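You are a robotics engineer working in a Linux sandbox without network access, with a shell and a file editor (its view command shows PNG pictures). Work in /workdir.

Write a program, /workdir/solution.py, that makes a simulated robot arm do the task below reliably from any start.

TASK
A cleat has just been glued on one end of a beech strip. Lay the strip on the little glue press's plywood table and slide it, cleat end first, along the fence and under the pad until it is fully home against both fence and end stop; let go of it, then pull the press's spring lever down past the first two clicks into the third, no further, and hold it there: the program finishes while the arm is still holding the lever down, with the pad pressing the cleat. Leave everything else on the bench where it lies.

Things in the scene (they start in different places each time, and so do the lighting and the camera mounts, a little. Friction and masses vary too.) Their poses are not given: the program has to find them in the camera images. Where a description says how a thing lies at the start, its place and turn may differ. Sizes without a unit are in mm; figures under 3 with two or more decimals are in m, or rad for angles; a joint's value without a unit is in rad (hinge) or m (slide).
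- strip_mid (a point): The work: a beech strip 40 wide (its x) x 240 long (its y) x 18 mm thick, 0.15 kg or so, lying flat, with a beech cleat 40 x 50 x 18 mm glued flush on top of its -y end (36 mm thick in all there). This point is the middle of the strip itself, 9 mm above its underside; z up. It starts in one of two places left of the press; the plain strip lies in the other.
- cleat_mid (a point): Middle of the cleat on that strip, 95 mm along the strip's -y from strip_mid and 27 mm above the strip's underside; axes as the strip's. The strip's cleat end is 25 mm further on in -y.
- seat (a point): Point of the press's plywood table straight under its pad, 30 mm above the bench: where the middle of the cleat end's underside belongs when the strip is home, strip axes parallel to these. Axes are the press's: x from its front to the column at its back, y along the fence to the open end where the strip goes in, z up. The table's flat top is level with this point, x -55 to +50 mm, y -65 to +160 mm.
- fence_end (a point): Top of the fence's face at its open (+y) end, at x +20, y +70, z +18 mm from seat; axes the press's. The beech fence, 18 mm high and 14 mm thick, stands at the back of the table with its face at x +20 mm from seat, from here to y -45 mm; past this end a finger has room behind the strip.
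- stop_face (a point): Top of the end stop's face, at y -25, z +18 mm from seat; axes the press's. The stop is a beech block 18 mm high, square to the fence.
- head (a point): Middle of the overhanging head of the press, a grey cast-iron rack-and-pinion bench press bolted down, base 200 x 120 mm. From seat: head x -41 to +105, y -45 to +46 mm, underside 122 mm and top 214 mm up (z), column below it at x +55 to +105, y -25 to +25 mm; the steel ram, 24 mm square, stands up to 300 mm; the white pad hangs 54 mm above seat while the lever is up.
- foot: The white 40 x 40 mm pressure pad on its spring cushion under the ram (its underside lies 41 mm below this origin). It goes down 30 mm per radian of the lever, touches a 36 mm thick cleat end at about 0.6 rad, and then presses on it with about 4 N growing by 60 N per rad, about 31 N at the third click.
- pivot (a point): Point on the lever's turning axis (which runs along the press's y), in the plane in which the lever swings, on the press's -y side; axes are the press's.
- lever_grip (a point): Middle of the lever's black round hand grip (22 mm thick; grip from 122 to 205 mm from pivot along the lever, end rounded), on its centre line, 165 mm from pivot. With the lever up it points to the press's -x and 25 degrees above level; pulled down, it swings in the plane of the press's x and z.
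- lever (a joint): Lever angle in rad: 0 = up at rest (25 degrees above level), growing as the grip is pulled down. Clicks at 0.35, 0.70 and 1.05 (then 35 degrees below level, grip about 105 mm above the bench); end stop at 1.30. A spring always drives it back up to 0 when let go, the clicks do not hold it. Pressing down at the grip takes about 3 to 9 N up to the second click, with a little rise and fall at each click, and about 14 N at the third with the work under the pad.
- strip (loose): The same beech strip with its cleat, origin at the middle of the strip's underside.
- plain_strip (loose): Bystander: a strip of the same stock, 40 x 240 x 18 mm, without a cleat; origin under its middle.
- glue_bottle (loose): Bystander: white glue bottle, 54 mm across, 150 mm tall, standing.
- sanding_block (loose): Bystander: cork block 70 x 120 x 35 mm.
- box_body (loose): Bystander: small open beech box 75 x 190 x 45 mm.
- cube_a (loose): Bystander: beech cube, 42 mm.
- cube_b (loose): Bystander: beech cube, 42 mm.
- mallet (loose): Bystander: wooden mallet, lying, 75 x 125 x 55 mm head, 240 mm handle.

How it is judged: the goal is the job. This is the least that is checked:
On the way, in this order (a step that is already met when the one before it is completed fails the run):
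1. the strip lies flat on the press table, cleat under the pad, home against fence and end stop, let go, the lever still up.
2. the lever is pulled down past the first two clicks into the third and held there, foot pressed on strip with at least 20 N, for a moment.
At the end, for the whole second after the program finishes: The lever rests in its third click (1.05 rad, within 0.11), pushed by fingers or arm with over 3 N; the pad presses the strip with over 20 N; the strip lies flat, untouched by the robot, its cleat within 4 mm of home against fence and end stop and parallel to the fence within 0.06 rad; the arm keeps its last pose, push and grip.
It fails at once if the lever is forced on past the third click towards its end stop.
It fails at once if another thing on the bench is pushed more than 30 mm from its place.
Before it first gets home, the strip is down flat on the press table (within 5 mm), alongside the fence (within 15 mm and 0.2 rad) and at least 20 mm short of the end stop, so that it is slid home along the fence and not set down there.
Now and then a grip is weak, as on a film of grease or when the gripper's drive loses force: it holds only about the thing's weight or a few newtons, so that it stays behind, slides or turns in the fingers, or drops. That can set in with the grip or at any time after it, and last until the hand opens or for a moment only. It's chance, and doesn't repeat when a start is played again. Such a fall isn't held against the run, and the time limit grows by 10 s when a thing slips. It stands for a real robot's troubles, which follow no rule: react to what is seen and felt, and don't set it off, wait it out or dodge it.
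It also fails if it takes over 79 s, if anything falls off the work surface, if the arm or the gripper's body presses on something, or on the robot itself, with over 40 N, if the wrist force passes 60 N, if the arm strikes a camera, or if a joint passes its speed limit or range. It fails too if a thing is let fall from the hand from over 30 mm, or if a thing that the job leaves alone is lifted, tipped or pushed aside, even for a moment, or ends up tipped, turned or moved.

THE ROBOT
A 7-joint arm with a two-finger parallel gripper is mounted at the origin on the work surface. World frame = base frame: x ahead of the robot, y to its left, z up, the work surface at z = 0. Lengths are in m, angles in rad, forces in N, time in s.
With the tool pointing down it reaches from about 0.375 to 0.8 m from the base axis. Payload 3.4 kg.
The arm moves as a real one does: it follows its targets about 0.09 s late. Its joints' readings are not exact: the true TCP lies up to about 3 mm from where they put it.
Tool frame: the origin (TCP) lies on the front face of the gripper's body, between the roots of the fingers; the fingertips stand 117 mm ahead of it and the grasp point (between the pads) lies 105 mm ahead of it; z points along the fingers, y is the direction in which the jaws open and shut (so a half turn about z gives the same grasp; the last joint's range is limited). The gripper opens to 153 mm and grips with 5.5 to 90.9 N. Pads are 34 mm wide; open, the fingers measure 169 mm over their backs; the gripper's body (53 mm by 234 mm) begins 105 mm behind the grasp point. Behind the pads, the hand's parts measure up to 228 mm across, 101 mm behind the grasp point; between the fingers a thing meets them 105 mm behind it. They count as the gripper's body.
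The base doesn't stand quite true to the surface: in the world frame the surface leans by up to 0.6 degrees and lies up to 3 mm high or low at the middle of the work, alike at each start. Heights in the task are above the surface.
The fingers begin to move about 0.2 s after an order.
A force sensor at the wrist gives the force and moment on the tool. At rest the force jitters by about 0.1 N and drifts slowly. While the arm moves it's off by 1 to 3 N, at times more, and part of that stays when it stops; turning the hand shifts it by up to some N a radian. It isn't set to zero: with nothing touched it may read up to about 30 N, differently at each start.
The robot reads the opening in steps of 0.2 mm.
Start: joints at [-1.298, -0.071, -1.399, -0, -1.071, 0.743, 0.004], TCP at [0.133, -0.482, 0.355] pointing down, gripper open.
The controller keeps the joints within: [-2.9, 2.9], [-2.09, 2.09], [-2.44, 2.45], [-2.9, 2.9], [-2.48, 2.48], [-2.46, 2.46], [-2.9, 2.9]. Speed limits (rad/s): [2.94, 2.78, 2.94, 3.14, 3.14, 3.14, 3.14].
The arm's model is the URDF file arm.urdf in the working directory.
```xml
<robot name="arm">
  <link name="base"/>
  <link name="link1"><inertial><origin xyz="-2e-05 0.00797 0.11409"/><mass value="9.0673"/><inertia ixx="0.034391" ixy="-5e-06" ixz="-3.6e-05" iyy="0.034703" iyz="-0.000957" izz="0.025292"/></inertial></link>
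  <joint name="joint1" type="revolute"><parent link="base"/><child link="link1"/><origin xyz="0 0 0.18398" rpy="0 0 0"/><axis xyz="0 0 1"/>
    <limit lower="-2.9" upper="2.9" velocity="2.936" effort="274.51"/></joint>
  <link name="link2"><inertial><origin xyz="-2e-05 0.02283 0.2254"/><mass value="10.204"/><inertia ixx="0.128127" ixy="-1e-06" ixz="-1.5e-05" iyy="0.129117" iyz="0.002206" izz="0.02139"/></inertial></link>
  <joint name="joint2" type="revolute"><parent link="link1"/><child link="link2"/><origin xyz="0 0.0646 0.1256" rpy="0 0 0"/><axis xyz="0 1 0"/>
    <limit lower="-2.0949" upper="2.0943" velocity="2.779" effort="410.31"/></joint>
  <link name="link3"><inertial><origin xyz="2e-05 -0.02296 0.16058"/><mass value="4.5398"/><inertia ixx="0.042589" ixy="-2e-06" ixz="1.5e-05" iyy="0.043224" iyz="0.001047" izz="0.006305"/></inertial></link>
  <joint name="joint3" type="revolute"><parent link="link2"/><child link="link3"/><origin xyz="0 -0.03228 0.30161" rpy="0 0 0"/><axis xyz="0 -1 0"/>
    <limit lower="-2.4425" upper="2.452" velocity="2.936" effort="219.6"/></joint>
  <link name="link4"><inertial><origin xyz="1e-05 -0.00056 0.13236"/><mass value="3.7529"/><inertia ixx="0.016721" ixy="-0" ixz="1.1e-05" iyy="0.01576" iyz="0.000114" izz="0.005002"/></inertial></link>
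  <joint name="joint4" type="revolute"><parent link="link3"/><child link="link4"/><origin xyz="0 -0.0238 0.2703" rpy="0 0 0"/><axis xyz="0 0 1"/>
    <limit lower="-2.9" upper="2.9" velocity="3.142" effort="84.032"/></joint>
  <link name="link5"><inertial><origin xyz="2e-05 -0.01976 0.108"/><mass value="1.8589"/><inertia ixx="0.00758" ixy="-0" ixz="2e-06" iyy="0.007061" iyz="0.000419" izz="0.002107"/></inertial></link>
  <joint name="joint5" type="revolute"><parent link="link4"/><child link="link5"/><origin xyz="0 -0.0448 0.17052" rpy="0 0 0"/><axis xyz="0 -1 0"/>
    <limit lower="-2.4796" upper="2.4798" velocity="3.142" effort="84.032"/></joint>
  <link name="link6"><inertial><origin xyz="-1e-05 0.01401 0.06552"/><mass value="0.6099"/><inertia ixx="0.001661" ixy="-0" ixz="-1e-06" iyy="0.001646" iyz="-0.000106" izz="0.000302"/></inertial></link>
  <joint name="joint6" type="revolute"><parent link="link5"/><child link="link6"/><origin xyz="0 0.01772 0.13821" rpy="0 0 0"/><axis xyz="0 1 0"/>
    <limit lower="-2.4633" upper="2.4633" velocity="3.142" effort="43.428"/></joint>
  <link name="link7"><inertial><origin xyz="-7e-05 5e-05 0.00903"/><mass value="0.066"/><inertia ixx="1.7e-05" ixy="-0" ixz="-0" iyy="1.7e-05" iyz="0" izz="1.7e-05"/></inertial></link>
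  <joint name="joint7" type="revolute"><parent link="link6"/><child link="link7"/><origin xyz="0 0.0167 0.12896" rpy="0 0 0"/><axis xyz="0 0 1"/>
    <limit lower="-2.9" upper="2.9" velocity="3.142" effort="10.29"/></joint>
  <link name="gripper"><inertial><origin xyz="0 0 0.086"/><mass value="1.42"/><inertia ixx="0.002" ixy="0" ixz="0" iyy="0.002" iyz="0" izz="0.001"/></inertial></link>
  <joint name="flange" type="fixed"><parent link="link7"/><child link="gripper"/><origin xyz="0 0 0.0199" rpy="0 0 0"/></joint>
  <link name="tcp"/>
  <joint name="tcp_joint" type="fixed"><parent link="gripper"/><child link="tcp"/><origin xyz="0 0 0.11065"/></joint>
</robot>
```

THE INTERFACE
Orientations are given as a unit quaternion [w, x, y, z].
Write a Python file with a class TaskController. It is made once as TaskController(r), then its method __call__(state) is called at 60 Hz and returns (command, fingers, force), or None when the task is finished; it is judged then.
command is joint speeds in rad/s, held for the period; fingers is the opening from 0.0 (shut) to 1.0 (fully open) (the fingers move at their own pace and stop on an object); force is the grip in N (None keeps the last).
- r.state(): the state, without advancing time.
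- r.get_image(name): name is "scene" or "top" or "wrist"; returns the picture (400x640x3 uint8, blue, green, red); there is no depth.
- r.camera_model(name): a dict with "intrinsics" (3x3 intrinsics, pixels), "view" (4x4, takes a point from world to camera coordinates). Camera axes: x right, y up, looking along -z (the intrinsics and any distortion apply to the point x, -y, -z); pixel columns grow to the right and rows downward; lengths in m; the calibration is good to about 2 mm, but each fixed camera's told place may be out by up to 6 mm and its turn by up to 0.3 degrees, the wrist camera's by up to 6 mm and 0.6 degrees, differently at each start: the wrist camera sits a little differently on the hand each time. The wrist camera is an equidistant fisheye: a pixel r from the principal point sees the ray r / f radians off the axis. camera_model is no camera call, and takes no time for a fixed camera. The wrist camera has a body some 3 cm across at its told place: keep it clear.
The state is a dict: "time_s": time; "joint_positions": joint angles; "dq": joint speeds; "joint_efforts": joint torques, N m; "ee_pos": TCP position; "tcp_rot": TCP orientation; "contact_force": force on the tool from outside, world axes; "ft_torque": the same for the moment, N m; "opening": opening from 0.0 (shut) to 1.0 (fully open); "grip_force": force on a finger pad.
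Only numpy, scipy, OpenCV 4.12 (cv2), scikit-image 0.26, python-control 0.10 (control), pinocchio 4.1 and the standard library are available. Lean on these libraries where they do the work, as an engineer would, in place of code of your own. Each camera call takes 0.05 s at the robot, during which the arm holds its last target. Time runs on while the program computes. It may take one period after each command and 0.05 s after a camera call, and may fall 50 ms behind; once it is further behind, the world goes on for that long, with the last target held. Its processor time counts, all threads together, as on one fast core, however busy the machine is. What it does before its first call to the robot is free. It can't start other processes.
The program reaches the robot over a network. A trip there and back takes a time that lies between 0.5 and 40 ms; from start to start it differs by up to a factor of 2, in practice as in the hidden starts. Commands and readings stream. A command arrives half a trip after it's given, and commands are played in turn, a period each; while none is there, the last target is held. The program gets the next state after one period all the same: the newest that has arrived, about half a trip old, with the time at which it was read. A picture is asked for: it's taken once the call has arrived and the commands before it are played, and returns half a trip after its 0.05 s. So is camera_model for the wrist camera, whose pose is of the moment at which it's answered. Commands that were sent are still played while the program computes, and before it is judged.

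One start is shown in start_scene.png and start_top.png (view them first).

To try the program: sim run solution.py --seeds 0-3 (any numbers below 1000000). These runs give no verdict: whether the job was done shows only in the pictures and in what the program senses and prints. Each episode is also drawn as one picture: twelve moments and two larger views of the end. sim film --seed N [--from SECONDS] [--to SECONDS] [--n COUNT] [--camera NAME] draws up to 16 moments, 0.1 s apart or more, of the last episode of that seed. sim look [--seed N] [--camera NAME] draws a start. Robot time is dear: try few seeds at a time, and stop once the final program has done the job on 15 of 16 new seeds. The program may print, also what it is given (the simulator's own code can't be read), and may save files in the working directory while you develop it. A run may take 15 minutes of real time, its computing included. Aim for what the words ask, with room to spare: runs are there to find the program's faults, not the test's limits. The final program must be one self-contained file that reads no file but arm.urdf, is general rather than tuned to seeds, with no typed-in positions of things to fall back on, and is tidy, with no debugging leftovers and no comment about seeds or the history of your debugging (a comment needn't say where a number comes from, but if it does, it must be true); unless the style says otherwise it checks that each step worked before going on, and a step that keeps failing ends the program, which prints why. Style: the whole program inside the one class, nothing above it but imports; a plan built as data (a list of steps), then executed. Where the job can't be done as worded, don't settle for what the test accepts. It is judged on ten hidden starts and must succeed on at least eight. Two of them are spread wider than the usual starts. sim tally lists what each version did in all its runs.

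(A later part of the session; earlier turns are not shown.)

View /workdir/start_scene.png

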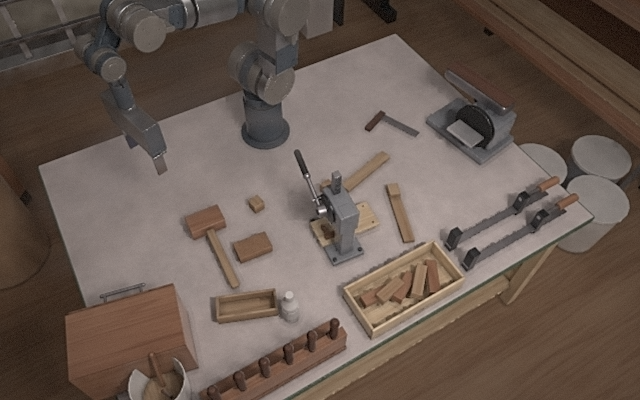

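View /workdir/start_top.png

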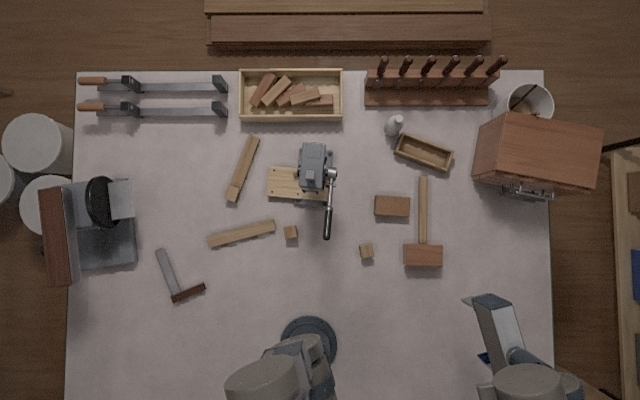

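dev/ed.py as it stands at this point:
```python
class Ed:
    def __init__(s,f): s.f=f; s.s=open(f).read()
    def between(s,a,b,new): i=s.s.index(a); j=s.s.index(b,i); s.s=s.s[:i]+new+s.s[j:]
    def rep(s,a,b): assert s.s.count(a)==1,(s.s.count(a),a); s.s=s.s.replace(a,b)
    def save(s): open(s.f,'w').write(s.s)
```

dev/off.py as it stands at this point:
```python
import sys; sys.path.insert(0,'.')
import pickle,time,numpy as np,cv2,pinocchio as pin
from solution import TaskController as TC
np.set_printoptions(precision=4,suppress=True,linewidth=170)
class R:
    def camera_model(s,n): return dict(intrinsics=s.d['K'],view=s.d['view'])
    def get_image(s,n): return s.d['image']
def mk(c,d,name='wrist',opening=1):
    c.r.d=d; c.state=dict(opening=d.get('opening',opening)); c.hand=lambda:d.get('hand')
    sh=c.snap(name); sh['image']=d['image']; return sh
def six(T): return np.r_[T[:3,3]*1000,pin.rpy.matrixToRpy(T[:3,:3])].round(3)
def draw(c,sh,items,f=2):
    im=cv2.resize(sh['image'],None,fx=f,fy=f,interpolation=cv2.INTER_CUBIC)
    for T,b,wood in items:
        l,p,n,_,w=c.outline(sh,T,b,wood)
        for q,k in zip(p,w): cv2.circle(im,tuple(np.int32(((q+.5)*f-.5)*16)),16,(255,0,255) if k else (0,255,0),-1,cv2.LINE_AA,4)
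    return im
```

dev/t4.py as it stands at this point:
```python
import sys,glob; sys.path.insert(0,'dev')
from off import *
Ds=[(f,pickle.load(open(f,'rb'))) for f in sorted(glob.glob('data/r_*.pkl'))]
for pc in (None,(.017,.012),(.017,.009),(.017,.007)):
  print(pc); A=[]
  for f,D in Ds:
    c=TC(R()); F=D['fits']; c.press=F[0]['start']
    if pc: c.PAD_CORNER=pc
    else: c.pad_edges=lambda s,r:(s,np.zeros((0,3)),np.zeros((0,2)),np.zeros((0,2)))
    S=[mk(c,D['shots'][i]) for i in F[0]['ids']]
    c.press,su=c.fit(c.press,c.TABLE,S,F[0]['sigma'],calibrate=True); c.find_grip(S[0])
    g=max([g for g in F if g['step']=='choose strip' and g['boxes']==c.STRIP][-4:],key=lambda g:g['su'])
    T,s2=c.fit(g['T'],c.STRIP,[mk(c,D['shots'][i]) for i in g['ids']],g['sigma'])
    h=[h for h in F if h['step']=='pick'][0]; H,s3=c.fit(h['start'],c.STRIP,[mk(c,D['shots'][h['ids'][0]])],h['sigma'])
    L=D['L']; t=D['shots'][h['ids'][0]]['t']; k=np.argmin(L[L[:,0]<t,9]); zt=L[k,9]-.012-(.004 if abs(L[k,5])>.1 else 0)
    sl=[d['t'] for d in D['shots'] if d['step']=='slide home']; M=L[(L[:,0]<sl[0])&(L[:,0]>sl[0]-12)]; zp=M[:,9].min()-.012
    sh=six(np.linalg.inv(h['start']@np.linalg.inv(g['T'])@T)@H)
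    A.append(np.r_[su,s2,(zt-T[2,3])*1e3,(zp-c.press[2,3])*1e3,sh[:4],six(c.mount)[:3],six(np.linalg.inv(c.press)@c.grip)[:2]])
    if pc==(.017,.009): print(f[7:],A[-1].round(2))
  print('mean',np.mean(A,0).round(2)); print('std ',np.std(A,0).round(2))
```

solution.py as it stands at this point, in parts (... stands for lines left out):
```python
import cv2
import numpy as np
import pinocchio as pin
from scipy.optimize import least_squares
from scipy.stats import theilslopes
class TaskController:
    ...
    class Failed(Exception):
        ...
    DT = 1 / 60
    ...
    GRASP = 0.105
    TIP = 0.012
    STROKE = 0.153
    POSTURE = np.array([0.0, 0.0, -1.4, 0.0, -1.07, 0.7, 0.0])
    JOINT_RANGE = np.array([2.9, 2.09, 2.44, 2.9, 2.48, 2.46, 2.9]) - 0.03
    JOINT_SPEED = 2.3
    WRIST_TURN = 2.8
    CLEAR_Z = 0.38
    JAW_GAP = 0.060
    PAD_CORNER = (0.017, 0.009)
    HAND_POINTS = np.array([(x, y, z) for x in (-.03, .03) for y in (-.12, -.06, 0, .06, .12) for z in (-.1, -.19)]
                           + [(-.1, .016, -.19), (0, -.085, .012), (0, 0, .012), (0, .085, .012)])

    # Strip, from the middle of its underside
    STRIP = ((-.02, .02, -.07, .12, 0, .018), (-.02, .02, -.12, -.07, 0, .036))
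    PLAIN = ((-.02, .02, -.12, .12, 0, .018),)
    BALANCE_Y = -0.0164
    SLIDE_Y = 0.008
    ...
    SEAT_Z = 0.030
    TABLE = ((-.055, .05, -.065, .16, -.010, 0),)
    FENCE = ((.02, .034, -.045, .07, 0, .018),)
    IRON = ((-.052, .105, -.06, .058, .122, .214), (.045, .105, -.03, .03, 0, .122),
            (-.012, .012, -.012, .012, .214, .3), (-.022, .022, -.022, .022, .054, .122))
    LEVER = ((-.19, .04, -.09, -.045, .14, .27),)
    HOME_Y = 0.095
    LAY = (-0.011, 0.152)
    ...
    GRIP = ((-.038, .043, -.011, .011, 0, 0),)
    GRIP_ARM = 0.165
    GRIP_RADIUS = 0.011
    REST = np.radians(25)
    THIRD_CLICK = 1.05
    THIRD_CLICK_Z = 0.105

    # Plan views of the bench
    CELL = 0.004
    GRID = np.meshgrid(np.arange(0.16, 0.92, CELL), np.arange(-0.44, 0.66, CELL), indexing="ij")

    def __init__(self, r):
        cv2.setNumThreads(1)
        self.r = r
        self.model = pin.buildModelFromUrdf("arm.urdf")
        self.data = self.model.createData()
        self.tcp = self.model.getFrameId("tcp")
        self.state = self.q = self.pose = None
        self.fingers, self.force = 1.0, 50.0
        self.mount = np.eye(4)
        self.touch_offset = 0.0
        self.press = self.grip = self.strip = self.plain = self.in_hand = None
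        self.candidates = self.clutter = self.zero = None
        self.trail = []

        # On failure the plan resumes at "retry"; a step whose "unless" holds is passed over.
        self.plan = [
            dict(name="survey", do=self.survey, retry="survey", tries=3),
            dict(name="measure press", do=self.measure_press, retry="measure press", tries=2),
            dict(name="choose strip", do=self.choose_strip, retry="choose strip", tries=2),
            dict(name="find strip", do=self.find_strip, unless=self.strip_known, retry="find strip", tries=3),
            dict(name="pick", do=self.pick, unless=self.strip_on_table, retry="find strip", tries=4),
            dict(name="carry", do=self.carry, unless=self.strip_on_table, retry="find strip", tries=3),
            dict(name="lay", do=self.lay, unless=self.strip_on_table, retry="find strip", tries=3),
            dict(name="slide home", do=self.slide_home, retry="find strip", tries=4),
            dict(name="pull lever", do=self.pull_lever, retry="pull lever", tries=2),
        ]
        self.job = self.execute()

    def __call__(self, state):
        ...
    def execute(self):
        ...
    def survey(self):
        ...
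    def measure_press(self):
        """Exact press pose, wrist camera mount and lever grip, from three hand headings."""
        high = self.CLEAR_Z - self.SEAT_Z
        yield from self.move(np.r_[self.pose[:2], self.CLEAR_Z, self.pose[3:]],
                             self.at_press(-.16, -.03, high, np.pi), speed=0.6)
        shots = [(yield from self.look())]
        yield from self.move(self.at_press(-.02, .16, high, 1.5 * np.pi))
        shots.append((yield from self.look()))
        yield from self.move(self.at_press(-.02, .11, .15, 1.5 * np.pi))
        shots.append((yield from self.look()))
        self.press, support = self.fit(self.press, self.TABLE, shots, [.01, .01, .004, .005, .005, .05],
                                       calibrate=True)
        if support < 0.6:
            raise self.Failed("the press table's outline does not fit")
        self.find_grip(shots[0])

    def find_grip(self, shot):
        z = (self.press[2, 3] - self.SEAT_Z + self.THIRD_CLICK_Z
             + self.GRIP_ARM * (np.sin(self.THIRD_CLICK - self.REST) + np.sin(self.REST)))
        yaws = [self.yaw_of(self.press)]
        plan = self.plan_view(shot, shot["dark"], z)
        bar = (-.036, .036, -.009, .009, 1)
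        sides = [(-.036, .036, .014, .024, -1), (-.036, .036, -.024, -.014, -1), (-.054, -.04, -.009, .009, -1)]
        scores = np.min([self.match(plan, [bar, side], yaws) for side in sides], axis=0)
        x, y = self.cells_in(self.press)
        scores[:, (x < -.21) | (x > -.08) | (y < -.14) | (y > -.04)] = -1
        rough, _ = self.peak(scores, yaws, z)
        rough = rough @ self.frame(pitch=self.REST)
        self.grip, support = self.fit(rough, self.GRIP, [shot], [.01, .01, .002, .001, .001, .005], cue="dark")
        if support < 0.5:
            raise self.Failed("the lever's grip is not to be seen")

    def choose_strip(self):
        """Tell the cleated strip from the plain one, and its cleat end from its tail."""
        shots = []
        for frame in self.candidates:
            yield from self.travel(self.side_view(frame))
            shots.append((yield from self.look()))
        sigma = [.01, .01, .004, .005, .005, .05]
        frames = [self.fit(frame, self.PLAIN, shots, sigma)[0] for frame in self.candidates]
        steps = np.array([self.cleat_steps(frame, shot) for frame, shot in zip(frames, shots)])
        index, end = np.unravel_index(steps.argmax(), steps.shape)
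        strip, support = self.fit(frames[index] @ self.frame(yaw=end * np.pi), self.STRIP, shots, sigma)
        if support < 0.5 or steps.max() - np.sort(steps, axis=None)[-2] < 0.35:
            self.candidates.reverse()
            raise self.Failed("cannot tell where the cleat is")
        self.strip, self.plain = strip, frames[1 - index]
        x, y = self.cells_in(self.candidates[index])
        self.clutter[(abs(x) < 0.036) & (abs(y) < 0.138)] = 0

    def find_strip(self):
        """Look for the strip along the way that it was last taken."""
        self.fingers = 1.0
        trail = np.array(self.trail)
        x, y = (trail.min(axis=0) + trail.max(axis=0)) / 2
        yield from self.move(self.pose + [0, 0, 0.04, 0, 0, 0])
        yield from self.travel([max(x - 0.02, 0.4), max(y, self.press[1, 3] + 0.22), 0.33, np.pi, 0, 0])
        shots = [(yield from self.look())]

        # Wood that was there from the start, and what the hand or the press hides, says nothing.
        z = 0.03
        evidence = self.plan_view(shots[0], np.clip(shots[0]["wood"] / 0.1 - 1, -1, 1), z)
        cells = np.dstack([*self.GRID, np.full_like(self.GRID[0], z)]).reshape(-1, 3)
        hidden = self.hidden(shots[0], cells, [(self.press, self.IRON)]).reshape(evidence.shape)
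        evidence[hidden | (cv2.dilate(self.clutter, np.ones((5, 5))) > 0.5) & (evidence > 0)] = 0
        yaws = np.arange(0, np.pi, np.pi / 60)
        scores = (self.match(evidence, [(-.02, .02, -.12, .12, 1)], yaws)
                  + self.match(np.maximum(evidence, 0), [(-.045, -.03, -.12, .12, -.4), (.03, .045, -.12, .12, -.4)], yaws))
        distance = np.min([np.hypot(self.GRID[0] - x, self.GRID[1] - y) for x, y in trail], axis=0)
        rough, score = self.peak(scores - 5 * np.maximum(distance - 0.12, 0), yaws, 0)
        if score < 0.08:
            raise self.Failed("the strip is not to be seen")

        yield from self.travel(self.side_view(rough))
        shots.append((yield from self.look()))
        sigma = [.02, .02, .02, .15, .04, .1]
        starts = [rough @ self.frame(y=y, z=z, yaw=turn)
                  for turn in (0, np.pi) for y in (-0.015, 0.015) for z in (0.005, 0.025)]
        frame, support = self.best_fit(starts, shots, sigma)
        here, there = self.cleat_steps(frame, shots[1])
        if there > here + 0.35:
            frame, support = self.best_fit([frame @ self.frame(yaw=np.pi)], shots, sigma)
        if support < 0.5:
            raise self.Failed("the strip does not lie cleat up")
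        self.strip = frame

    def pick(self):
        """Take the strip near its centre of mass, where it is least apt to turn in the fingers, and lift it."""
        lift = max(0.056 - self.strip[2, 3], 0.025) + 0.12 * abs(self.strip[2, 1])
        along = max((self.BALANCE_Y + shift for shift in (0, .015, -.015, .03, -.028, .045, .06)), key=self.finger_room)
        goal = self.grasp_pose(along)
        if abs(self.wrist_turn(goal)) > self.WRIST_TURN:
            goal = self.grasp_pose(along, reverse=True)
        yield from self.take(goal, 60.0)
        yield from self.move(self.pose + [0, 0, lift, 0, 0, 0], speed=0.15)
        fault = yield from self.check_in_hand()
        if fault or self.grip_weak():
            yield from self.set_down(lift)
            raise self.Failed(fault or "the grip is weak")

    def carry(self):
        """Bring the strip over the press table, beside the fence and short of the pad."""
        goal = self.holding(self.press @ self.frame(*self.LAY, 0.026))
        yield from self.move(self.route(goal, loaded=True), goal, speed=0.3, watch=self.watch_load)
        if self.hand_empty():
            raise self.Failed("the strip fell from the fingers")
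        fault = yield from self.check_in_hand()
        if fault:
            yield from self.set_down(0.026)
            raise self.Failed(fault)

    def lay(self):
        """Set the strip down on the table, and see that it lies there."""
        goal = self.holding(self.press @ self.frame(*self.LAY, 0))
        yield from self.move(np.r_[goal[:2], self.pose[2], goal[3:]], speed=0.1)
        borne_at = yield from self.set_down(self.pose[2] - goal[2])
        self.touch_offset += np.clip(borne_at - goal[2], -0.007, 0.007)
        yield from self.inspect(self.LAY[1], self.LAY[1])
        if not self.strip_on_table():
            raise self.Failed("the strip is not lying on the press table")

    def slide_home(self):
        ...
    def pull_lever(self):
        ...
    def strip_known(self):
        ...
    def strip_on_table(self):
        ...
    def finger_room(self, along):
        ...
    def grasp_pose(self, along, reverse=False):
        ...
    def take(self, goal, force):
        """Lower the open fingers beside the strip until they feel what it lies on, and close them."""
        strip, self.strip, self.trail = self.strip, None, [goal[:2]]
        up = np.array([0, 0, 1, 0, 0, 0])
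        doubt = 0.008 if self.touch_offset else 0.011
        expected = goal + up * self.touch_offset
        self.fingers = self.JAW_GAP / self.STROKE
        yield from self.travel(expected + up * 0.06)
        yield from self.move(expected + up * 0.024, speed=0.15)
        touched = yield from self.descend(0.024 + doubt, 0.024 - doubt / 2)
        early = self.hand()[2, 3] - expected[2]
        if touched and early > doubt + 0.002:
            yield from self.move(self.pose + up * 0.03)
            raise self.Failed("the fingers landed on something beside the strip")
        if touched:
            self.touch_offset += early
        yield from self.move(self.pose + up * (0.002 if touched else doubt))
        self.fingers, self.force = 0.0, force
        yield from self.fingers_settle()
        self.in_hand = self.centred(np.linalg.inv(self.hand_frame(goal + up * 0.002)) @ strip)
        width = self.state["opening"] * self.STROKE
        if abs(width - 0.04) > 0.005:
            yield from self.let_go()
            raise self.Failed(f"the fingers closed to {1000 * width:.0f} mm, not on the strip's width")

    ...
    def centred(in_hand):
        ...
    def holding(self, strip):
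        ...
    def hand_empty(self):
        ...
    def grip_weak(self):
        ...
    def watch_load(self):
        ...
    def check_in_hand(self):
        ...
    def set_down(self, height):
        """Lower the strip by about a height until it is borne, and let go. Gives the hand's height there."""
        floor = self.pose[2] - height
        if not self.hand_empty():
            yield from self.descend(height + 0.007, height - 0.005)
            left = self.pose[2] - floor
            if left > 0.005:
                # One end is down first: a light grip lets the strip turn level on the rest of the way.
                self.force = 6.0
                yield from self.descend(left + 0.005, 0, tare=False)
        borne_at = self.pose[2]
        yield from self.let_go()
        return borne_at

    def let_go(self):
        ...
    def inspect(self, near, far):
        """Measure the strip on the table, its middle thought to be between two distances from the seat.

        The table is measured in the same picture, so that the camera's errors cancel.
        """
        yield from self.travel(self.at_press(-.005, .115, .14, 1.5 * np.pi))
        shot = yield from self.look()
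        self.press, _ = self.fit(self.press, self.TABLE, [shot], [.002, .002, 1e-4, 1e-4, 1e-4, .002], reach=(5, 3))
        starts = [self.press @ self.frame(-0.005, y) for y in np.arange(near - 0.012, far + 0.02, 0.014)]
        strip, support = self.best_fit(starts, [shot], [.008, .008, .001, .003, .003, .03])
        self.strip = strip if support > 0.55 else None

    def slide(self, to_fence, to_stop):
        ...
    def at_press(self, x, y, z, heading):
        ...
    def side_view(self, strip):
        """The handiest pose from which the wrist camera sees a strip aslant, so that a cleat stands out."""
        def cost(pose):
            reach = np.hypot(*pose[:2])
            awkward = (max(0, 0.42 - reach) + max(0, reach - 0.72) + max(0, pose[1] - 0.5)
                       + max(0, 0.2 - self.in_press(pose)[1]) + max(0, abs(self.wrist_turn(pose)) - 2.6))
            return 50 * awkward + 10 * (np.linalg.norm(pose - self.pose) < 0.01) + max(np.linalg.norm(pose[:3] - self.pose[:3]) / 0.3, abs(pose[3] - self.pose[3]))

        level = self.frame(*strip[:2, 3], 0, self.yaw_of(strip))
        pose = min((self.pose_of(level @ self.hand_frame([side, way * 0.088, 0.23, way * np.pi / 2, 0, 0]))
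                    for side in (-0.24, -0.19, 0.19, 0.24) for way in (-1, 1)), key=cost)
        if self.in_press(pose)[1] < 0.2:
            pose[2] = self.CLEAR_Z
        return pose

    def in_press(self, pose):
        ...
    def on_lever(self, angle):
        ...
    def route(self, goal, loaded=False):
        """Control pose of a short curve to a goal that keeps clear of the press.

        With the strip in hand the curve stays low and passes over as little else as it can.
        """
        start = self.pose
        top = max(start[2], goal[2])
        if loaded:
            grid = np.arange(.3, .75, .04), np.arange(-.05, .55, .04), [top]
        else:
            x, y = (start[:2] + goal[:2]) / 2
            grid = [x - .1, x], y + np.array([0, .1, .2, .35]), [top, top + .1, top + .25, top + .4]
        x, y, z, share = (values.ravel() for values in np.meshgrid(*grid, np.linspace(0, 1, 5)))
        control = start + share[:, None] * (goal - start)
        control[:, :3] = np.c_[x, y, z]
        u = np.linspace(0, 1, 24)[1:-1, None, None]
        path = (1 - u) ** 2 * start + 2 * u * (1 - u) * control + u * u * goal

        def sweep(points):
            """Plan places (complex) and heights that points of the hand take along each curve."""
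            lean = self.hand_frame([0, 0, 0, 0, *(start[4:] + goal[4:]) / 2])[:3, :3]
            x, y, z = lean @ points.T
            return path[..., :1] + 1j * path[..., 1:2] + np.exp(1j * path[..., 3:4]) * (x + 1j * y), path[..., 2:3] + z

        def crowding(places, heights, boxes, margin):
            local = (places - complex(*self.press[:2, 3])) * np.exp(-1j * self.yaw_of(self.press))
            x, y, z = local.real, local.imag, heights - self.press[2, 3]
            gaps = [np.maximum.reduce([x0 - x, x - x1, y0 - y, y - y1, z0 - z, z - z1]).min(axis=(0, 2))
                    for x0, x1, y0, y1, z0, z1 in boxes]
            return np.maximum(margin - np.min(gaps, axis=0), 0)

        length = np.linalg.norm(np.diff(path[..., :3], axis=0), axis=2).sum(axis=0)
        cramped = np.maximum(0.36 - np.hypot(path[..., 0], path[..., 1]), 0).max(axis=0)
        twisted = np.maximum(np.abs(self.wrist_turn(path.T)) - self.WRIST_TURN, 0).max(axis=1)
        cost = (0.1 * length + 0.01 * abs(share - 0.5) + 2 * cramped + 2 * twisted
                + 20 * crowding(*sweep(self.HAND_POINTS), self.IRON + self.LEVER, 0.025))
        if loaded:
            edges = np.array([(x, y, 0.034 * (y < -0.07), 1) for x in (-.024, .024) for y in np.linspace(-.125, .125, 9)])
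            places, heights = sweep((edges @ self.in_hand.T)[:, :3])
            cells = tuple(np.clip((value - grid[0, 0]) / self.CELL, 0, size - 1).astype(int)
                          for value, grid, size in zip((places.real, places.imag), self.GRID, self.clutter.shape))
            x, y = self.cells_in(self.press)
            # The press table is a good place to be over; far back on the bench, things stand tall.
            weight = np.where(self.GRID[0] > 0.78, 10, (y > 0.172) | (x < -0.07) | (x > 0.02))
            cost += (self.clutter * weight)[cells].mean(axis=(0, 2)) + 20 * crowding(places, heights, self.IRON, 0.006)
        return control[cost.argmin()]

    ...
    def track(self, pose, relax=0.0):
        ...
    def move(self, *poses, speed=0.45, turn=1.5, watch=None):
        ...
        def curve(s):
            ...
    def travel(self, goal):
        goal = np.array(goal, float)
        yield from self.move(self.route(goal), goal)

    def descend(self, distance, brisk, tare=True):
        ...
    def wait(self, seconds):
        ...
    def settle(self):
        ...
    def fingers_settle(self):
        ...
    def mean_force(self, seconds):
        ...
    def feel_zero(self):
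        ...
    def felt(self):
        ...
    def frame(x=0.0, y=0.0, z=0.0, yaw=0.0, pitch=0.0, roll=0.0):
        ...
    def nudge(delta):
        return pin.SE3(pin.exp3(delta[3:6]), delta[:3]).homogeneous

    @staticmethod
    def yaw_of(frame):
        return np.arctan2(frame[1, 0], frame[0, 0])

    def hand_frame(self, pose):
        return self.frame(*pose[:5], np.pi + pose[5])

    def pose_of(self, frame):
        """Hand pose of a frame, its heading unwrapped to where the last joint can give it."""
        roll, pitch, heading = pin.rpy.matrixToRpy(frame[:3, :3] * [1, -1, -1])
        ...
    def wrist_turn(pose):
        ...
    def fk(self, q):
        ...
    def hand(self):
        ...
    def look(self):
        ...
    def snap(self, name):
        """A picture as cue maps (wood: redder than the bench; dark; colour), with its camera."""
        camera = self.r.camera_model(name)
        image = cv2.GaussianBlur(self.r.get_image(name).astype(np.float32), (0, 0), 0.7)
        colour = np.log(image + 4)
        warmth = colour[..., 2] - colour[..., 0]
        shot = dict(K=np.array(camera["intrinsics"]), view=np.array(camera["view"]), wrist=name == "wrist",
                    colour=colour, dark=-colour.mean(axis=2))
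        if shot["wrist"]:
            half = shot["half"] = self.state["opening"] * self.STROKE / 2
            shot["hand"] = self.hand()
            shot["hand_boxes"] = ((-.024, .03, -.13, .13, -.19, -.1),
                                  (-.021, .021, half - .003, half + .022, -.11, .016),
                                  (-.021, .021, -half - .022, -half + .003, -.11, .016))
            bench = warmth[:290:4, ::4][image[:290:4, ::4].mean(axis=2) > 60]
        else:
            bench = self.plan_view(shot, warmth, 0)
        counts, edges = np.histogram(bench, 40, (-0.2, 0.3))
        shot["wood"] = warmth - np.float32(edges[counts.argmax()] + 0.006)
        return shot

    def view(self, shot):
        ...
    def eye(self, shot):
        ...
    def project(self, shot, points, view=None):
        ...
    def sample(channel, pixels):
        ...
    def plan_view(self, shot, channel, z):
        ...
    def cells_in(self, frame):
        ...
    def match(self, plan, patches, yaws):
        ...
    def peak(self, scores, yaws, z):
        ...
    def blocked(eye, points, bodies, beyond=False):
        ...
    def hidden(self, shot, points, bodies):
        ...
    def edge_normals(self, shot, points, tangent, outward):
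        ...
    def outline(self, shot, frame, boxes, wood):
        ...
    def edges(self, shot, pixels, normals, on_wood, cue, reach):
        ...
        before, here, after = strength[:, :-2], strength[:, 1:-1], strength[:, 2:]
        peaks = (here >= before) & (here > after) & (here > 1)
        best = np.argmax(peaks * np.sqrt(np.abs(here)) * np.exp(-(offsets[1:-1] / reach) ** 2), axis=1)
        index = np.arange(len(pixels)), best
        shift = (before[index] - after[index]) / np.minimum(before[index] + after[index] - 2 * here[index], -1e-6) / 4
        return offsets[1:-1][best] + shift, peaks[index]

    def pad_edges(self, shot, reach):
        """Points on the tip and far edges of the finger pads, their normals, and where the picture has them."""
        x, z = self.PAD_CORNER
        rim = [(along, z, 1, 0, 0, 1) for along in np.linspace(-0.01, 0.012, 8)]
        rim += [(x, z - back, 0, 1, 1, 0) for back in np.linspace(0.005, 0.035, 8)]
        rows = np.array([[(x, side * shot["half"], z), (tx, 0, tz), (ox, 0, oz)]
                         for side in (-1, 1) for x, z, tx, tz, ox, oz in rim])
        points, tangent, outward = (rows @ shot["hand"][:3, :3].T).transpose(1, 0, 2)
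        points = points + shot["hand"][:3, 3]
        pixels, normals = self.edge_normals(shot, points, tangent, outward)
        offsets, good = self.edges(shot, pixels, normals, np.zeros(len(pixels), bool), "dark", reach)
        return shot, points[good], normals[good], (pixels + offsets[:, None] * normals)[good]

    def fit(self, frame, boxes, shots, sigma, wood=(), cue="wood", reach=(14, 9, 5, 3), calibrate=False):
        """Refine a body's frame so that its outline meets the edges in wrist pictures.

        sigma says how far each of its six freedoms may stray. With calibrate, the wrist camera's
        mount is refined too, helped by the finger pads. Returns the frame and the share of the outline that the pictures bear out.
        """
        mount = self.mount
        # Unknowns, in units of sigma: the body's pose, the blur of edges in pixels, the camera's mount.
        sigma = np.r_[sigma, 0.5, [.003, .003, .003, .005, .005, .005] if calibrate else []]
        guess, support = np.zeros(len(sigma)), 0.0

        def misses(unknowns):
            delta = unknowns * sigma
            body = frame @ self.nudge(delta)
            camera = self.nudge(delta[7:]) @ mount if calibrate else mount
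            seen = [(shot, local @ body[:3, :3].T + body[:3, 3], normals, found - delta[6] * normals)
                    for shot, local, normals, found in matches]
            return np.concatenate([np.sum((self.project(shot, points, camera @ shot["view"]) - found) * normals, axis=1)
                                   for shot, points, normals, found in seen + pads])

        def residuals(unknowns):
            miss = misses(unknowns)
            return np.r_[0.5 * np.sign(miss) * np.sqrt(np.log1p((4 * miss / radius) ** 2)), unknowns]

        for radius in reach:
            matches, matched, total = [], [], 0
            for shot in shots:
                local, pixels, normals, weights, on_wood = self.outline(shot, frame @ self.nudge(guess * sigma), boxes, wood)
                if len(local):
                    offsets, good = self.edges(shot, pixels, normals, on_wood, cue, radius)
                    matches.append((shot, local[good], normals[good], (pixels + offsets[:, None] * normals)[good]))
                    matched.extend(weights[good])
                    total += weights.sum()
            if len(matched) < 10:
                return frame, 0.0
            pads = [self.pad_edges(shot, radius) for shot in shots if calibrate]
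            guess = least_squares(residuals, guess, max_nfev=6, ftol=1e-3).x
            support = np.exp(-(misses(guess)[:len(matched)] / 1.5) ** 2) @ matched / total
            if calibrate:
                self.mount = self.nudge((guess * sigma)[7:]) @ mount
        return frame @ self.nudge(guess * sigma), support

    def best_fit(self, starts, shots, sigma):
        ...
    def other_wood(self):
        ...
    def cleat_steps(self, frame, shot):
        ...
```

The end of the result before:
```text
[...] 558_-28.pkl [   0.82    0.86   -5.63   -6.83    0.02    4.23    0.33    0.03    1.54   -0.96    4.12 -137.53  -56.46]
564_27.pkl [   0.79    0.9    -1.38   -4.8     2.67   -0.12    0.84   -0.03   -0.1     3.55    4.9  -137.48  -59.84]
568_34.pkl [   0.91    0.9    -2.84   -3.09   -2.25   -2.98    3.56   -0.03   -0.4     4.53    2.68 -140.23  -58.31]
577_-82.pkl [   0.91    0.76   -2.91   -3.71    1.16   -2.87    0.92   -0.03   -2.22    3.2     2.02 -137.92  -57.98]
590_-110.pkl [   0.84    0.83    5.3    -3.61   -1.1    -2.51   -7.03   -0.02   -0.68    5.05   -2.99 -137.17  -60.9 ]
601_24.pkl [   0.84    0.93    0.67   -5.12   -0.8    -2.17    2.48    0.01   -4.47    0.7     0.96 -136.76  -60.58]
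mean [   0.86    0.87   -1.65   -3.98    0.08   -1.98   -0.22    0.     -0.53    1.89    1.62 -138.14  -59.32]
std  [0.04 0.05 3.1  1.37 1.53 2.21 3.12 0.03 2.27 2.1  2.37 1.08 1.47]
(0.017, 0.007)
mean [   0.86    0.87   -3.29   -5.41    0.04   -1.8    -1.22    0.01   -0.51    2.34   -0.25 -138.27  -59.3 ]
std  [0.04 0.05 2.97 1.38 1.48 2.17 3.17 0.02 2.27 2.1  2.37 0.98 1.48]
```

```bash
cd /workdir; python3 - <<'E'
import sys; sys.path.insert(0,'dev')
from ed import Ed
e=Ed('solution.py')
e.rep("    PAD_CORNER = (0.017, 0.009)\n","")
e.between("    def pad_edges","    def fit(self","")
e.between("            seen = [(shot, local","        def residuals",'''            return delta[6] + np.concatenate([
                np.sum((self.project(shot, local @ body[:3, :3].T + body[:3, 3], camera @ shot["view"]) - found)
                       * normals, axis=1) for shot, local, normals, found in matches])

''')
e.rep("            pads = [self.pad_edges(shot, radius) for shot in shots if calibrate]\n","")
e.rep("misses(guess)[:len(matched)]","misses(guess)")
e.rep(", helped by the finger pads.",".")
e.rep("[.003, .003, .003, .005, .005, .005]","[.003, .003, .002, .005, .005, .005]")
e.rep('half = shot["half"] = ','half = ')
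e.save()
E
cat > dev/t4.py <<'E'
import sys,glob; sys.path.insert(0,'dev')
from off import *
Ds=[(f,pickle.load(open(f,'rb'))) for f in sorted(glob.glob('data/r_*.pkl'))]
for sz,cal in ((.004,0),(.0005,0),(.0005,1)):
  print(sz,cal); A=[]
  for f,D in Ds:
    c=TC(R()); F=D['fits']; c.press=F[0]['T']; c.mount=F[0]['mount']
    g=max([g for g in F if g['step']=='choose strip' and g['boxes']==c.STRIP][-4:],key=lambda g:g['su'])
    st=g['T'].copy(); st[2,3]=0
    T,s2=c.fit(st,c.STRIP,[mk(c,D['shots'][i]) for i in g['ids']],[.01,.01,sz,.003,.003,.05],calibrate=bool(cal))
    h=[h for h in F if h['step']=='pick'][0]; H,s3=c.fit(h['start'],c.STRIP,[mk(c,D['shots'][h['ids'][0]])],h['sigma'])
    L=D['L']; t=D['shots'][h['ids'][0]]['t']; k=np.argmin(L[L[:,0]<t,9]); zt=L[k,9]-.012-(.004 if abs(L[k,5])>.1 else 0)
    sl=[d['t'] for d in D['shots'] if d['step']=='slide home']; M=L[(L[:,0]<sl[0])&(L[:,0]>sl[0]-12)]; zp=M[:,9].min()-.012
    sh=six(np.linalg.inv(h['start']@np.linalg.inv(g['T'])@T)@H)
    A.append(np.r_[s2,zt*1e3,zp*1e3-30,c.press[2,3]*1e3-30,T[2,3]*1e3,sh[[0,1,5]]])
    if sz<.001 and not cal: print(f[7:],A[-1].round(3),T[:2,3])
  print('mean',np.mean(A,0).round(3)); print('std ',np.std(A,0).round(3))
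E
python3 dev/t4.py
```

```text
0.004 0
mean [ 0.852 -3.747 -3.462  0.57  -2.563 -0.129 -0.125  0.   ]
std  [0.071 0.23  0.281 1.583 4.029 1.22  2.701 0.004]
0.0005 0
516_-190.pkl [ 0.909 -3.811 -3.284 -1.117 -0.372 -0.48  -0.589 -0.004] [0.6258 0.2851]
525_-59.pkl [ 0.832 -3.616 -3.385 -1.635 -0.726  0.374 -4.608 -0.004] [0.5283 0.3491]
535_-103.pkl [ 0.824 -3.458 -3.473  1.396  0.163 -1.161  2.181 -0.001] [0.3972 0.3665]
541_-204.pkl [ 0.923 -3.718 -3.341  1.066 -0.208  1.62   1.489  0.008] [0.5528 0.3094]
542_-72.pkl [ 0.837 -3.716 -3.439  0.21  -0.184  2.089 -3.425  0.002] [0.5264 0.3758]
558_-28.pkl [ 0.876 -4.353 -3.755  3.318  0.122 -1.607  4.614 -0.002] [0.4518 0.3738]
564_27.pkl [ 0.869 -3.952 -3.644 -0.172 -0.087  3.077  0.904 -0.   ] [0.44   0.2707]
568_34.pkl [ 0.788 -3.519 -3.917  1.218  0.085 -2.023 -1.324 -0.005] [0.468  0.3379]
577_-82.pkl [ 0.745 -3.699 -3.529  1.751 -0.228 -0.444  3.232  0.002] [0.5654 0.3408]
590_-110.pkl [ 0.51  -3.724 -3.543 -1.941  0.01  -1.405  0.09   0.001] [0.5719 0.2402]
601_24.pkl [ 0.869 -3.653 -2.768  2.177 -0.698  0.913 -1.495  0.002] [0.5331 0.3809]
mean [ 0.817 -3.747 -3.462  0.57  -0.193  0.087  0.097 -0.   ]
std  [0.109 0.23  0.281 1.583 0.291 1.589 2.641 0.004]
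0.0005 1
mean [ 0.904 -3.747 -3.462  0.57  -0.082 -0.505 -0.051  0.001]
std  [0.043 0.23  0.281 1.583 0.078 2.118 2.89  0.004]
```

```bash
cd /workdir; cat > dev/t4.py <<'E'
import sys,glob; sys.path.insert(0,'dev')
from off import *
Ds=[(f,pickle.load(open(f,'rb'))) for f in sorted(glob.glob('data/r_*.pkl'))]
for pz,cal in ((.004,0),(.0005,0),(.0005,1)):
  print(pz,cal); A=[]
  for f,D in Ds:
    c=TC(R()); F=D['fits']; c.press=F[0]['start']
    S=[mk(c,D['shots'][i]) for i in F[0]['ids']]
    c.press,su=c.fit(c.press,c.TABLE,S,[.01,.01,pz,.003,.003,.05],calibrate=True); c.find_grip(S[0]); m=c.mount
    g=max([g for g in F if g['step']=='choose strip' and g['boxes']==c.STRIP][-4:],key=lambda g:g['su'])
    st=g['T'].copy(); st[2,3]=0
    T,s2=c.fit(st,c.STRIP,[mk(c,D['shots'][i]) for i in g['ids']],[.01,.01,.001,.003,.003,.05],calibrate=bool(cal)); m2=c.mount; c.mount=m
    h=[h for h in F if h['step']=='pick'][0]; H,s3=c.fit(h['start'],c.STRIP,[mk(c,D['shots'][h['ids'][0]])],h['sigma'])
    sh=six(np.linalg.inv(h['start']@np.linalg.inv(g['T'])@T)@H)
    A.append(np.r_[su,s2,T[2,3]*1e3,sh[[0,1,5]],six(m)[:3],six(m2)[:3]])
    if pz<.001: print(f[7:],A[-1].round(2))
  print('mean',np.mean(A,0).round(3)); print('std ',np.std(A,0).round(3))
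E
python3 dev/t4.py
```

```text
0.004 0
mean [ 0.872  0.826 -0.575  0.004  0.087 -0.    -0.532 -1.269  0.012 -0.532 -1.269  0.012]
std  [0.032 0.111 0.783 1.508 2.628 0.004 1.853 1.354 0.448 1.853 1.354 0.448]
0.0005 0
516_-190.pkl [ 0.86  0.91 -0.78 -0.63 -0.58 -0.    1.46 -3.28 -0.91  1.46 -3.28 -0.91]
525_-59.pkl [ 0.91  0.9  -1.98 -0.2  -4.28 -0.    1.34 -1.54 -1.04  1.34 -1.54 -1.04]
535_-103.pkl [ 0.91  0.84 -0.06 -0.81  2.47 -0.   -3.91 -1.51  0.54 -3.91 -1.51  0.54]
541_-204.pkl [ 0.89  0.93 -0.77  1.78  1.56  0.01  0.8  -3.45  0.2   0.8  -3.45  0.2 ]
542_-72.pkl [ 0.84  0.84 -0.59  1.94 -3.44  0.    0.87 -0.7   0.03  0.87 -0.7   0.03]
558_-28.pkl [ 0.83  0.89 -0.09 -1.54  5.06 -0.   -0.35 -1.3   1.47 -0.35 -1.3   1.47]
564_27.pkl [ 0.83  0.87 -0.29  2.88  0.88 -0.   -1.64 -0.51 -0.16 -1.64 -0.51 -0.16]
568_34.pkl [ 0.91  0.8   0.23 -1.78 -1.44 -0.    0.29  1.38  0.82  0.29  1.38  0.82]
577_-82.pkl [ 0.91  0.73 -0.8   0.26  3.47  0.   -1.82 -0.76  0.85 -1.82 -0.76  0.85]
590_-110.pkl [ 0.85  0.52 -0.03 -1.83  0.41  0.    0.43 -0.14 -1.    0.43 -0.14 -1.  ]
601_24.pkl [ 0.85  0.89 -1.99  0.64 -1.73  0.   -4.58 -2.58  0.8  -4.58 -2.58  0.8 ]
mean [ 0.873  0.828 -0.651  0.064  0.217 -0.    -0.647 -1.308  0.145 -0.647 -1.308  0.145]
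std  [0.034 0.112 0.712 1.527 2.734 0.004 1.987 1.351 0.812 1.987 1.351 0.812]
0.0005 1
516_-190.pkl [ 0.86  0.92 -0.13 -2.23 -0.45 -0.    1.46 -3.28 -0.91  1.75 -3.02 -1.42]
525_-59.pkl [ 0.91  0.93 -0.6  -0.36 -3.66 -0.    1.34 -1.54 -1.04  2.24 -0.46 -3.4 ]
535_-103.pkl [ 0.91  0.95 -0.5  -0.65  3.04 -0.   -3.91 -1.51  0.54 -5.32  0.14 -1.34]
541_-204.pkl [ 0.89  0.95 -0.13 -1.02  1.72  0.01  0.8  -3.45  0.2   2.18 -3.6  -0.34]
542_-72.pkl [ 0.84  0.86 -0.11  1.37 -4.48  0.    0.87 -0.7   0.03  1.87 -1.46 -0.53]
558_-28.pkl [ 0.83  0.89 -0.02 -1.69  5.08 -0.   -0.35 -1.3   1.47 -0.73 -1.83  1.33]
564_27.pkl [ 0.83  0.92  0.05  3.45  2.19  0.   -1.64 -0.51 -0.16 -1.61  0.66  0.19]
568_34.pkl [ 0.91  0.91 -0.13 -4.6  -0.8  -0.    0.29  1.38  0.82 -0.47  3.09  0.45]
577_-82.pkl [ 0.91  0.79 -0.45 -0.23  3.76  0.   -1.82 -0.76  0.85  0.3  -0.46 -0.97]
590_-110.pkl [ 0.85  0.93 -0.84 -1.49 -1.87  0.    0.43 -0.14 -1.   -1.51  1.39 -4.31]
601_24.pkl [ 0.85  0.91 -0.48  0.66 -0.46  0.   -4.58 -2.58  0.8  -4.29 -0.99 -1.02]
mean [ 0.873  0.904 -0.305 -0.617  0.368  0.    -0.647 -1.308  0.145 -0.509 -0.594 -1.031]
std  [0.034 0.044 0.27  1.974 2.915 0.004 1.987 1.351 0.812 2.446 1.835 1.555]
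```

```bash
cd /workdir; python3 - <<'E'
import sys; sys.path.insert(0,'dev')
from ed import Ed
e=Ed('solution.py')
e.rep("    # Plan views of the bench\n","    # How far a body resting on a level surface may stray in a fit: x, y, z and the turns about them\n    RESTING = (.01, .01, .0007, .003, .003, .05)\n\n    # Plan views of the bench\n")
e.between("        high = self.CLEAR_Z - self.SEAT_Z","        if support < 0.6:",'''        front = self.at_press(-.16, -.03, self.CLEAR_Z - self.SEAT_Z, np.pi)
        if self.pose[1] < front[1]:
            yield from self.move(np.r_[self.pose[:2], self.CLEAR_Z, self.pose[3:]], front, speed=0.6)
        shots = []
        for pose in (front, self.at_press(-.04, .16, .3, 1.5 * np.pi), self.at_press(-.02, .12, .15, 1.5 * np.pi)):
            yield from self.travel(pose)
            shots.append((yield from self.look()))
        self.press, support = self.fit(self.press, self.TABLE, shots, self.RESTING, calibrate=True)
''')
e.rep("from three hand headings","from three wrist pictures")
e.rep('''        sigma = [.01, .01, .004, .005, .005, .05]
        frames = [self.fit(frame, self.PLAIN, shots, sigma)[0]''','''        frames = [self.fit(frame, self.PLAIN, shots, self.RESTING)[0]''')
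e.between("        strip, support = self.fit(frames[index]","        x, y = self.cells_in(self.candidates[index])",'''        if steps.max() - np.sort(steps, axis=None)[-2] < 0.35:
            self.candidates.reverse()
            raise self.Failed("cannot tell where the cleat is")
        strip = self.levelled(frames[index] @ self.frame(yaw=end * np.pi), 0)
        strip, support = self.fit(strip, self.STRIP, shots, self.RESTING, calibrate=True)
        if support < 0.5:
            raise self.Failed("the strip's outline does not fit")
        self.strip, self.plain = strip, frames[1 - index]
''')
e.rep('''        evidence[hidden | (cv2.dilate(self.clutter, np.ones((5, 5))) > 0.5) & (evidence > 0)] = 0
''','''        x, y = self.cells_in(self.press)
        old = (cv2.dilate(self.clutter, np.ones((5, 5))) > 0.5) | ((abs(x) < 0.07) & (abs(y - 0.04) < 0.127))
        evidence[hidden | (old & (evidence > 0))] = 0
''')
e.rep('''            raise self.Failed("the strip does not lie cleat up")
''','''            raise self.Failed("the strip does not lie cleat up")
        level = self.press[2, 3] if self.in_press(frame[:3, 3])[1] < 0.18 else 0
        if abs(frame[2, 1]) < 0.04 and abs(frame[2, 3] - level) < 0.011:
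            frame, _ = self.best_fit([self.levelled(frame, level)], shots, self.RESTING)
''')
e.rep("    def hand_frame(self",'''    def levelled(self, frame, z):
        return self.frame(*frame[:2, 3], z, self.yaw_of(frame))

    def hand_frame(self''')
e.rep("level = self.frame(*strip[:2, 3], 0, self.yaw_of(strip))","level = self.levelled(strip, 0)")
e.between("        along = max((self.BALANCE_Y","        yield from self.move(self.pose + [0, 0, lift",'''        along = max(self.grasp_places, key=self.finger_room)
        goal = self.grasp_pose(along)
        if abs(self.wrist_turn(goal)) > self.WRIST_TURN:
            goal = self.grasp_pose(along, reverse=True)
        try:
            yield from self.take(goal, 60.0)
        except self.Failed:
            self.grasp_places.remove(along)
            raise
''')
e.rep("        self.trail = []\n","        self.trail = []\n        self.grasp_places = [self.BALANCE_Y + shift for shift in (0, .02, -.02, .04, .06)]\n")
e.rep("""        borne_at = yield from self.set_down(self.pose[2] - goal[2])
        self.touch_offset += np.clip(borne_at - goal[2], -0.007, 0.007)
""","        yield from self.set_down(self.pose[2] - goal[2])\n")
e.rep(" Gives the hand's height there.","")
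e.rep("        borne_at = self.pose[2]\n",""); e.rep("        return borne_at\n","")
e.rep('''        doubt = 0.008 if self.touch_offset else 0.011
''','''        doubt = 0.009
''')
e.rep("0.024 - doubt / 2)","0.021 if self.touch_offset else 0.018)")
e.rep("        if touched:\n            self.touch_offset += early","        if touched and abs(strip[2, 1]) < 0.02:\n            self.touch_offset += early")
e.rep("goal, speed=0.3, watch","goal, speed=0.22, watch")
e.rep("[.008, .008, .001, .003, .003, .03]","self.RESTING")
e.rep("        cramped = np.maximum(0.36 - np.hypot(path[..., 0], path[..., 1]), 0).max(axis=0)\n",
'''        reach = np.hypot(path[..., 0], path[..., 1])
        cramped = np.maximum(np.maximum(0.36 - reach, np.hypot(reach, path[..., 2] + 0.055) - 0.82), 0).max(axis=0)
''')
e.rep('''        yield from self.move(self.route(goal), goal)''','''        if not np.allclose(goal, self.pose):
            yield from self.move(self.route(goal), goal)''')
e.save()
E
cat > dev/dry.py <<'E'
import sys; sys.path.insert(0,'dev')
from off import *
rng=np.random.default_rng(0); W=[]
def boxgap(P,boxes): return min(np.max([b[0]-P[:,0],P[:,0]-b[1],b[2]-P[:,1],P[:,1]-b[3],b[4]-P[:,2],P[:,2]-b[5]],0).min() for b in boxes)
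body=np.array([(x,y,z,1) for x in(-.0265,.0265) for y in np.linspace(-.117,.117,13) for z in(-.105,-.15,-.2)]+[(-.081+a,.016+b,-.196+c,1) for a in(-.015,.015) for b in(-.015,.015) for c in(-.015,.015)])
for n in range(120):
    c=TC(R()); c.q=np.array([-1.298,-0.071,-1.399,0,-1.071,0.743,0.004]); c.pose=c.pose_of(c.fk(c.q))
    c.press=c.frame(rng.choice([.47,.58,.70]),rng.choice([-.27,-.1,.08]),.03,rng.choice([-.33,0,.33])); c.grip=c.press@c.frame(-.137,-.06,.2385,0,c.REST)
    c.clutter=np.zeros(c.GRID[0].shape,np.float32); c.clutter[(c.GRID[0]>.81)&(abs(c.GRID[1]-.07)<.19)]=1
    while 1:
        c.strip=c.frame(rng.uniform(.33,.69),rng.uniform(.13,.44),0,rng.uniform(-4,4))
        if np.hypot(*c.strip[:2,3])>.38 and min(c.in_press((c.strip@[0,y,0,1])[:3])[1] for y in(-.12,.12))>.2: break
    rec={}
    def run(name,g,lever=True):
        for sp in g:
            T=c.fk(c.q); P=(body@(np.linalg.inv(c.press)@T).T)
            F=np.array([(x,y*(c.fingers*.0765+.01),z,1) for x in(-.017,.017) for y in(-1,1) for z in(.012,-.05)])@(np.linalg.inv(c.press)@T).T
            v=[np.linalg.norm(T[:3,3]-c.pose[:3])*1e3,abs(sp).max(),-(c.JOINT_RANGE-abs(c.q)).min(),-1e3*boxgap(np.r_[P,F],c.IRON+(c.LEVER if lever else ()))]
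            rec[name]=np.maximum(rec.get(name,-1e9),v)
    front=c.at_press(-.16,-.03,.35,np.pi)
    run('front',c.move(np.r_[c.pose[:2],c.CLEAR_Z,c.pose[3:]],front,speed=.6))
    for p in (c.at_press(-.04,.16,.3,1.5*np.pi),c.at_press(-.02,.12,.15,1.5*np.pi)): run('press',c.travel(p))
    run('side',c.travel(c.side_view(c.strip)))
    g=c.grasp_pose(c.BALANCE_Y)
    if abs(c.wrist_turn(g))>c.WRIST_TURN: g=c.grasp_pose(c.BALANCE_Y,True)
    c.fingers=.4; up=np.array([0,0,1,0,0,0]); run('pick',c.travel(g+up*.06)); run('pick',c.move(g)); c.in_hand=np.linalg.inv(c.hand_frame(g))@c.strip
    run('pick',c.move(g+up*.056)); g=c.holding(c.press@c.frame(*c.LAY,.026)); run('carry',c.move(c.route(g,True),g,speed=.22)); run('carry',c.move(g-up*.026)); run('carry',c.move(g+up*.014))
    run('insp',c.travel(c.at_press(-.005,.115,.14,1.5*np.pi))); c.fingers=0
    a=c.on_lever(-.12); run('tolever',c.travel(np.r_[a[:2],a[2]+.05,c.on_lever(1.05)[3:]])); run('lever',c.move(a,speed=.15),False)
    run('lever',(c.track(c.on_lever(-.12+1.17*u*u*(3-2*u)),.01*np.sin(np.pi*u)) for u in np.arange(1,217)/216),False)
    W.append((rec,six(c.press),six(c.strip),c.q.copy()))
for k in W[0][0]:
    A=np.array([w[0][k] for w in W]); print(k,'err,speed,-jmargin,-gap',A.max(0).round(2))
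    for j,th in enumerate((2,2.29,-.01,-12)):
        for i in np.where(A[:,j]>th)[0][:3]: print('   ',A[i].round(2),W[i][1][[0,1,5]],W[i][2][[0,1,5]])
Q=np.array([w[3] for w in W]); print(Q.min(0),Q.max(0))
E
python3 dev/dry.py
```

```text
front err,speed,-jmargin,-gap [ 28.71   2.3   -0.91 -38.64]
    [  9.73   2.3   -0.93 -62.06] [470.  80.   0.] [589.736 292.86   -1.518]
    [  8.92   2.3   -0.98 -63.96] [580.    80.    -0.33] [586.011 418.939  -3.081]
    [ 28.71   2.3   -0.91 -63.34] [470.    80.    -0.33] [650.377 384.936  -0.16 ]
    [  0.07   2.3   -1.01 -62.28] [580.  80.   0.] [688.996 434.059   1.484]
    [  9.73   2.3   -0.93 -62.06] [470.  80.   0.] [589.736 292.86   -1.518]
    [  8.92   2.3   -0.98 -63.96] [580.    80.    -0.33] [586.011 418.939  -3.081]
press err,speed,-jmargin,-gap [  0.     2.28  -0.6  -27.12]
side err,speed,-jmargin,-gap [ 75.5    2.3   -0.28 -15.72]
    [  3.13   2.3   -0.87 -41.  ] [470.  80.   0.] [589.736 292.86   -1.518]
    [ 23.77   2.3   -0.99 -41.  ] [ 700.   -270.     -0.33] [618.677 416.294  -1.871]
    [ 17.14   2.3   -1.05 -41.  ] [ 580. -100.    0.] [665.166 142.558   1.856]
    [  3.13   2.3   -0.87 -41.  ] [470.  80.   0.] [589.736 292.86   -1.518]
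    [ 23.77   2.3   -0.99 -41.  ] [ 700.   -270.     -0.33] [618.677 416.294  -1.871]
    [ 17.14   2.3   -1.05 -41.  ] [ 580. -100.    0.] [665.166 142.558   1.856]
pick err,speed,-jmargin,-gap [  0.     2.29  -0.16 -35.76]
    [   0.      2.29   -0.45 -220.93] [ 700.   -270.      0.33] [519.42  273.956  -2.22 ]
carry err,speed,-jmargin,-gap [ 26.06   2.3   -0.16 -29.36]
    [ 18.02   2.3   -0.42 -51.1 ] [ 470.   -270.      0.33] [351.084 234.196  -2.798]
    [  3.77   2.3   -1.08 -36.35] [ 580.   -270.     -0.33] [649.723 200.02   -3.004]
    [ 26.06   2.3   -0.33 -51.1 ] [ 470.   -270.      0.33] [352.642 355.023   2.985]
    [ 18.02   2.3   -0.42 -51.1 ] [ 470.   -270.      0.33] [351.084 234.196  -2.798]
    [  3.77   2.3   -1.08 -36.35] [ 580.   -270.     -0.33] [649.723 200.02   -3.004]
    [  0.     2.3   -0.62 -51.1 ] [ 700.   -100.      0.33] [519.368 292.265   2.995]
insp err,speed,-jmargin,-gap [  0.32   2.3   -0.42 -29.74]
    [  0.18   2.3   -0.64 -29.74] [ 470. -100.    0.] [666.626 382.915   2.305]
    [  0.     2.3   -0.84 -31.  ] [580.    80.     0.33] [505.986 432.703   2.206]
    [  0.32   2.3   -0.42 -31.  ] [ 470.   -100.      0.33] [522.924 338.29    2.084]
tolever err,speed,-jmargin,-gap [  0.     2.17  -0.33 -31.  ]
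lever err,speed,-jmargin,-gap [ 15.79   2.17  -0.   -23.6 ]
    [ 15.78   1.74  -0.   -23.6 ] [470.  80.   0.] [589.736 292.86   -1.518]
    [ 13.05   1.75  -0.   -23.6 ] [ 470.   -100.     -0.33] [505.147 277.543  -1.934]
    [ 13.04   1.75  -0.   -23.6 ] [ 470.   -100.     -0.33] [666.343 266.307   2.188]
    [ 15.78   1.74  -0.   -23.6 ] [470.  80.   0.] [589.736 292.86   -1.518]
    [  0.06   2.17  -0.   -23.6 ] [470.    80.    -0.33] [650.377 384.936  -0.16 ]
    [  0.06   2.17  -0.   -23.6 ] [470.    80.    -0.33] [677.782 304.292  -1.929]
[-1.2492 -1.2566 -2.41   -0.4598 -1.6052 -0.1056 -0.0482] [ 0.9444  0.2694 -1.418   0.4823 -0.7777  0.5095  2.7615]
```

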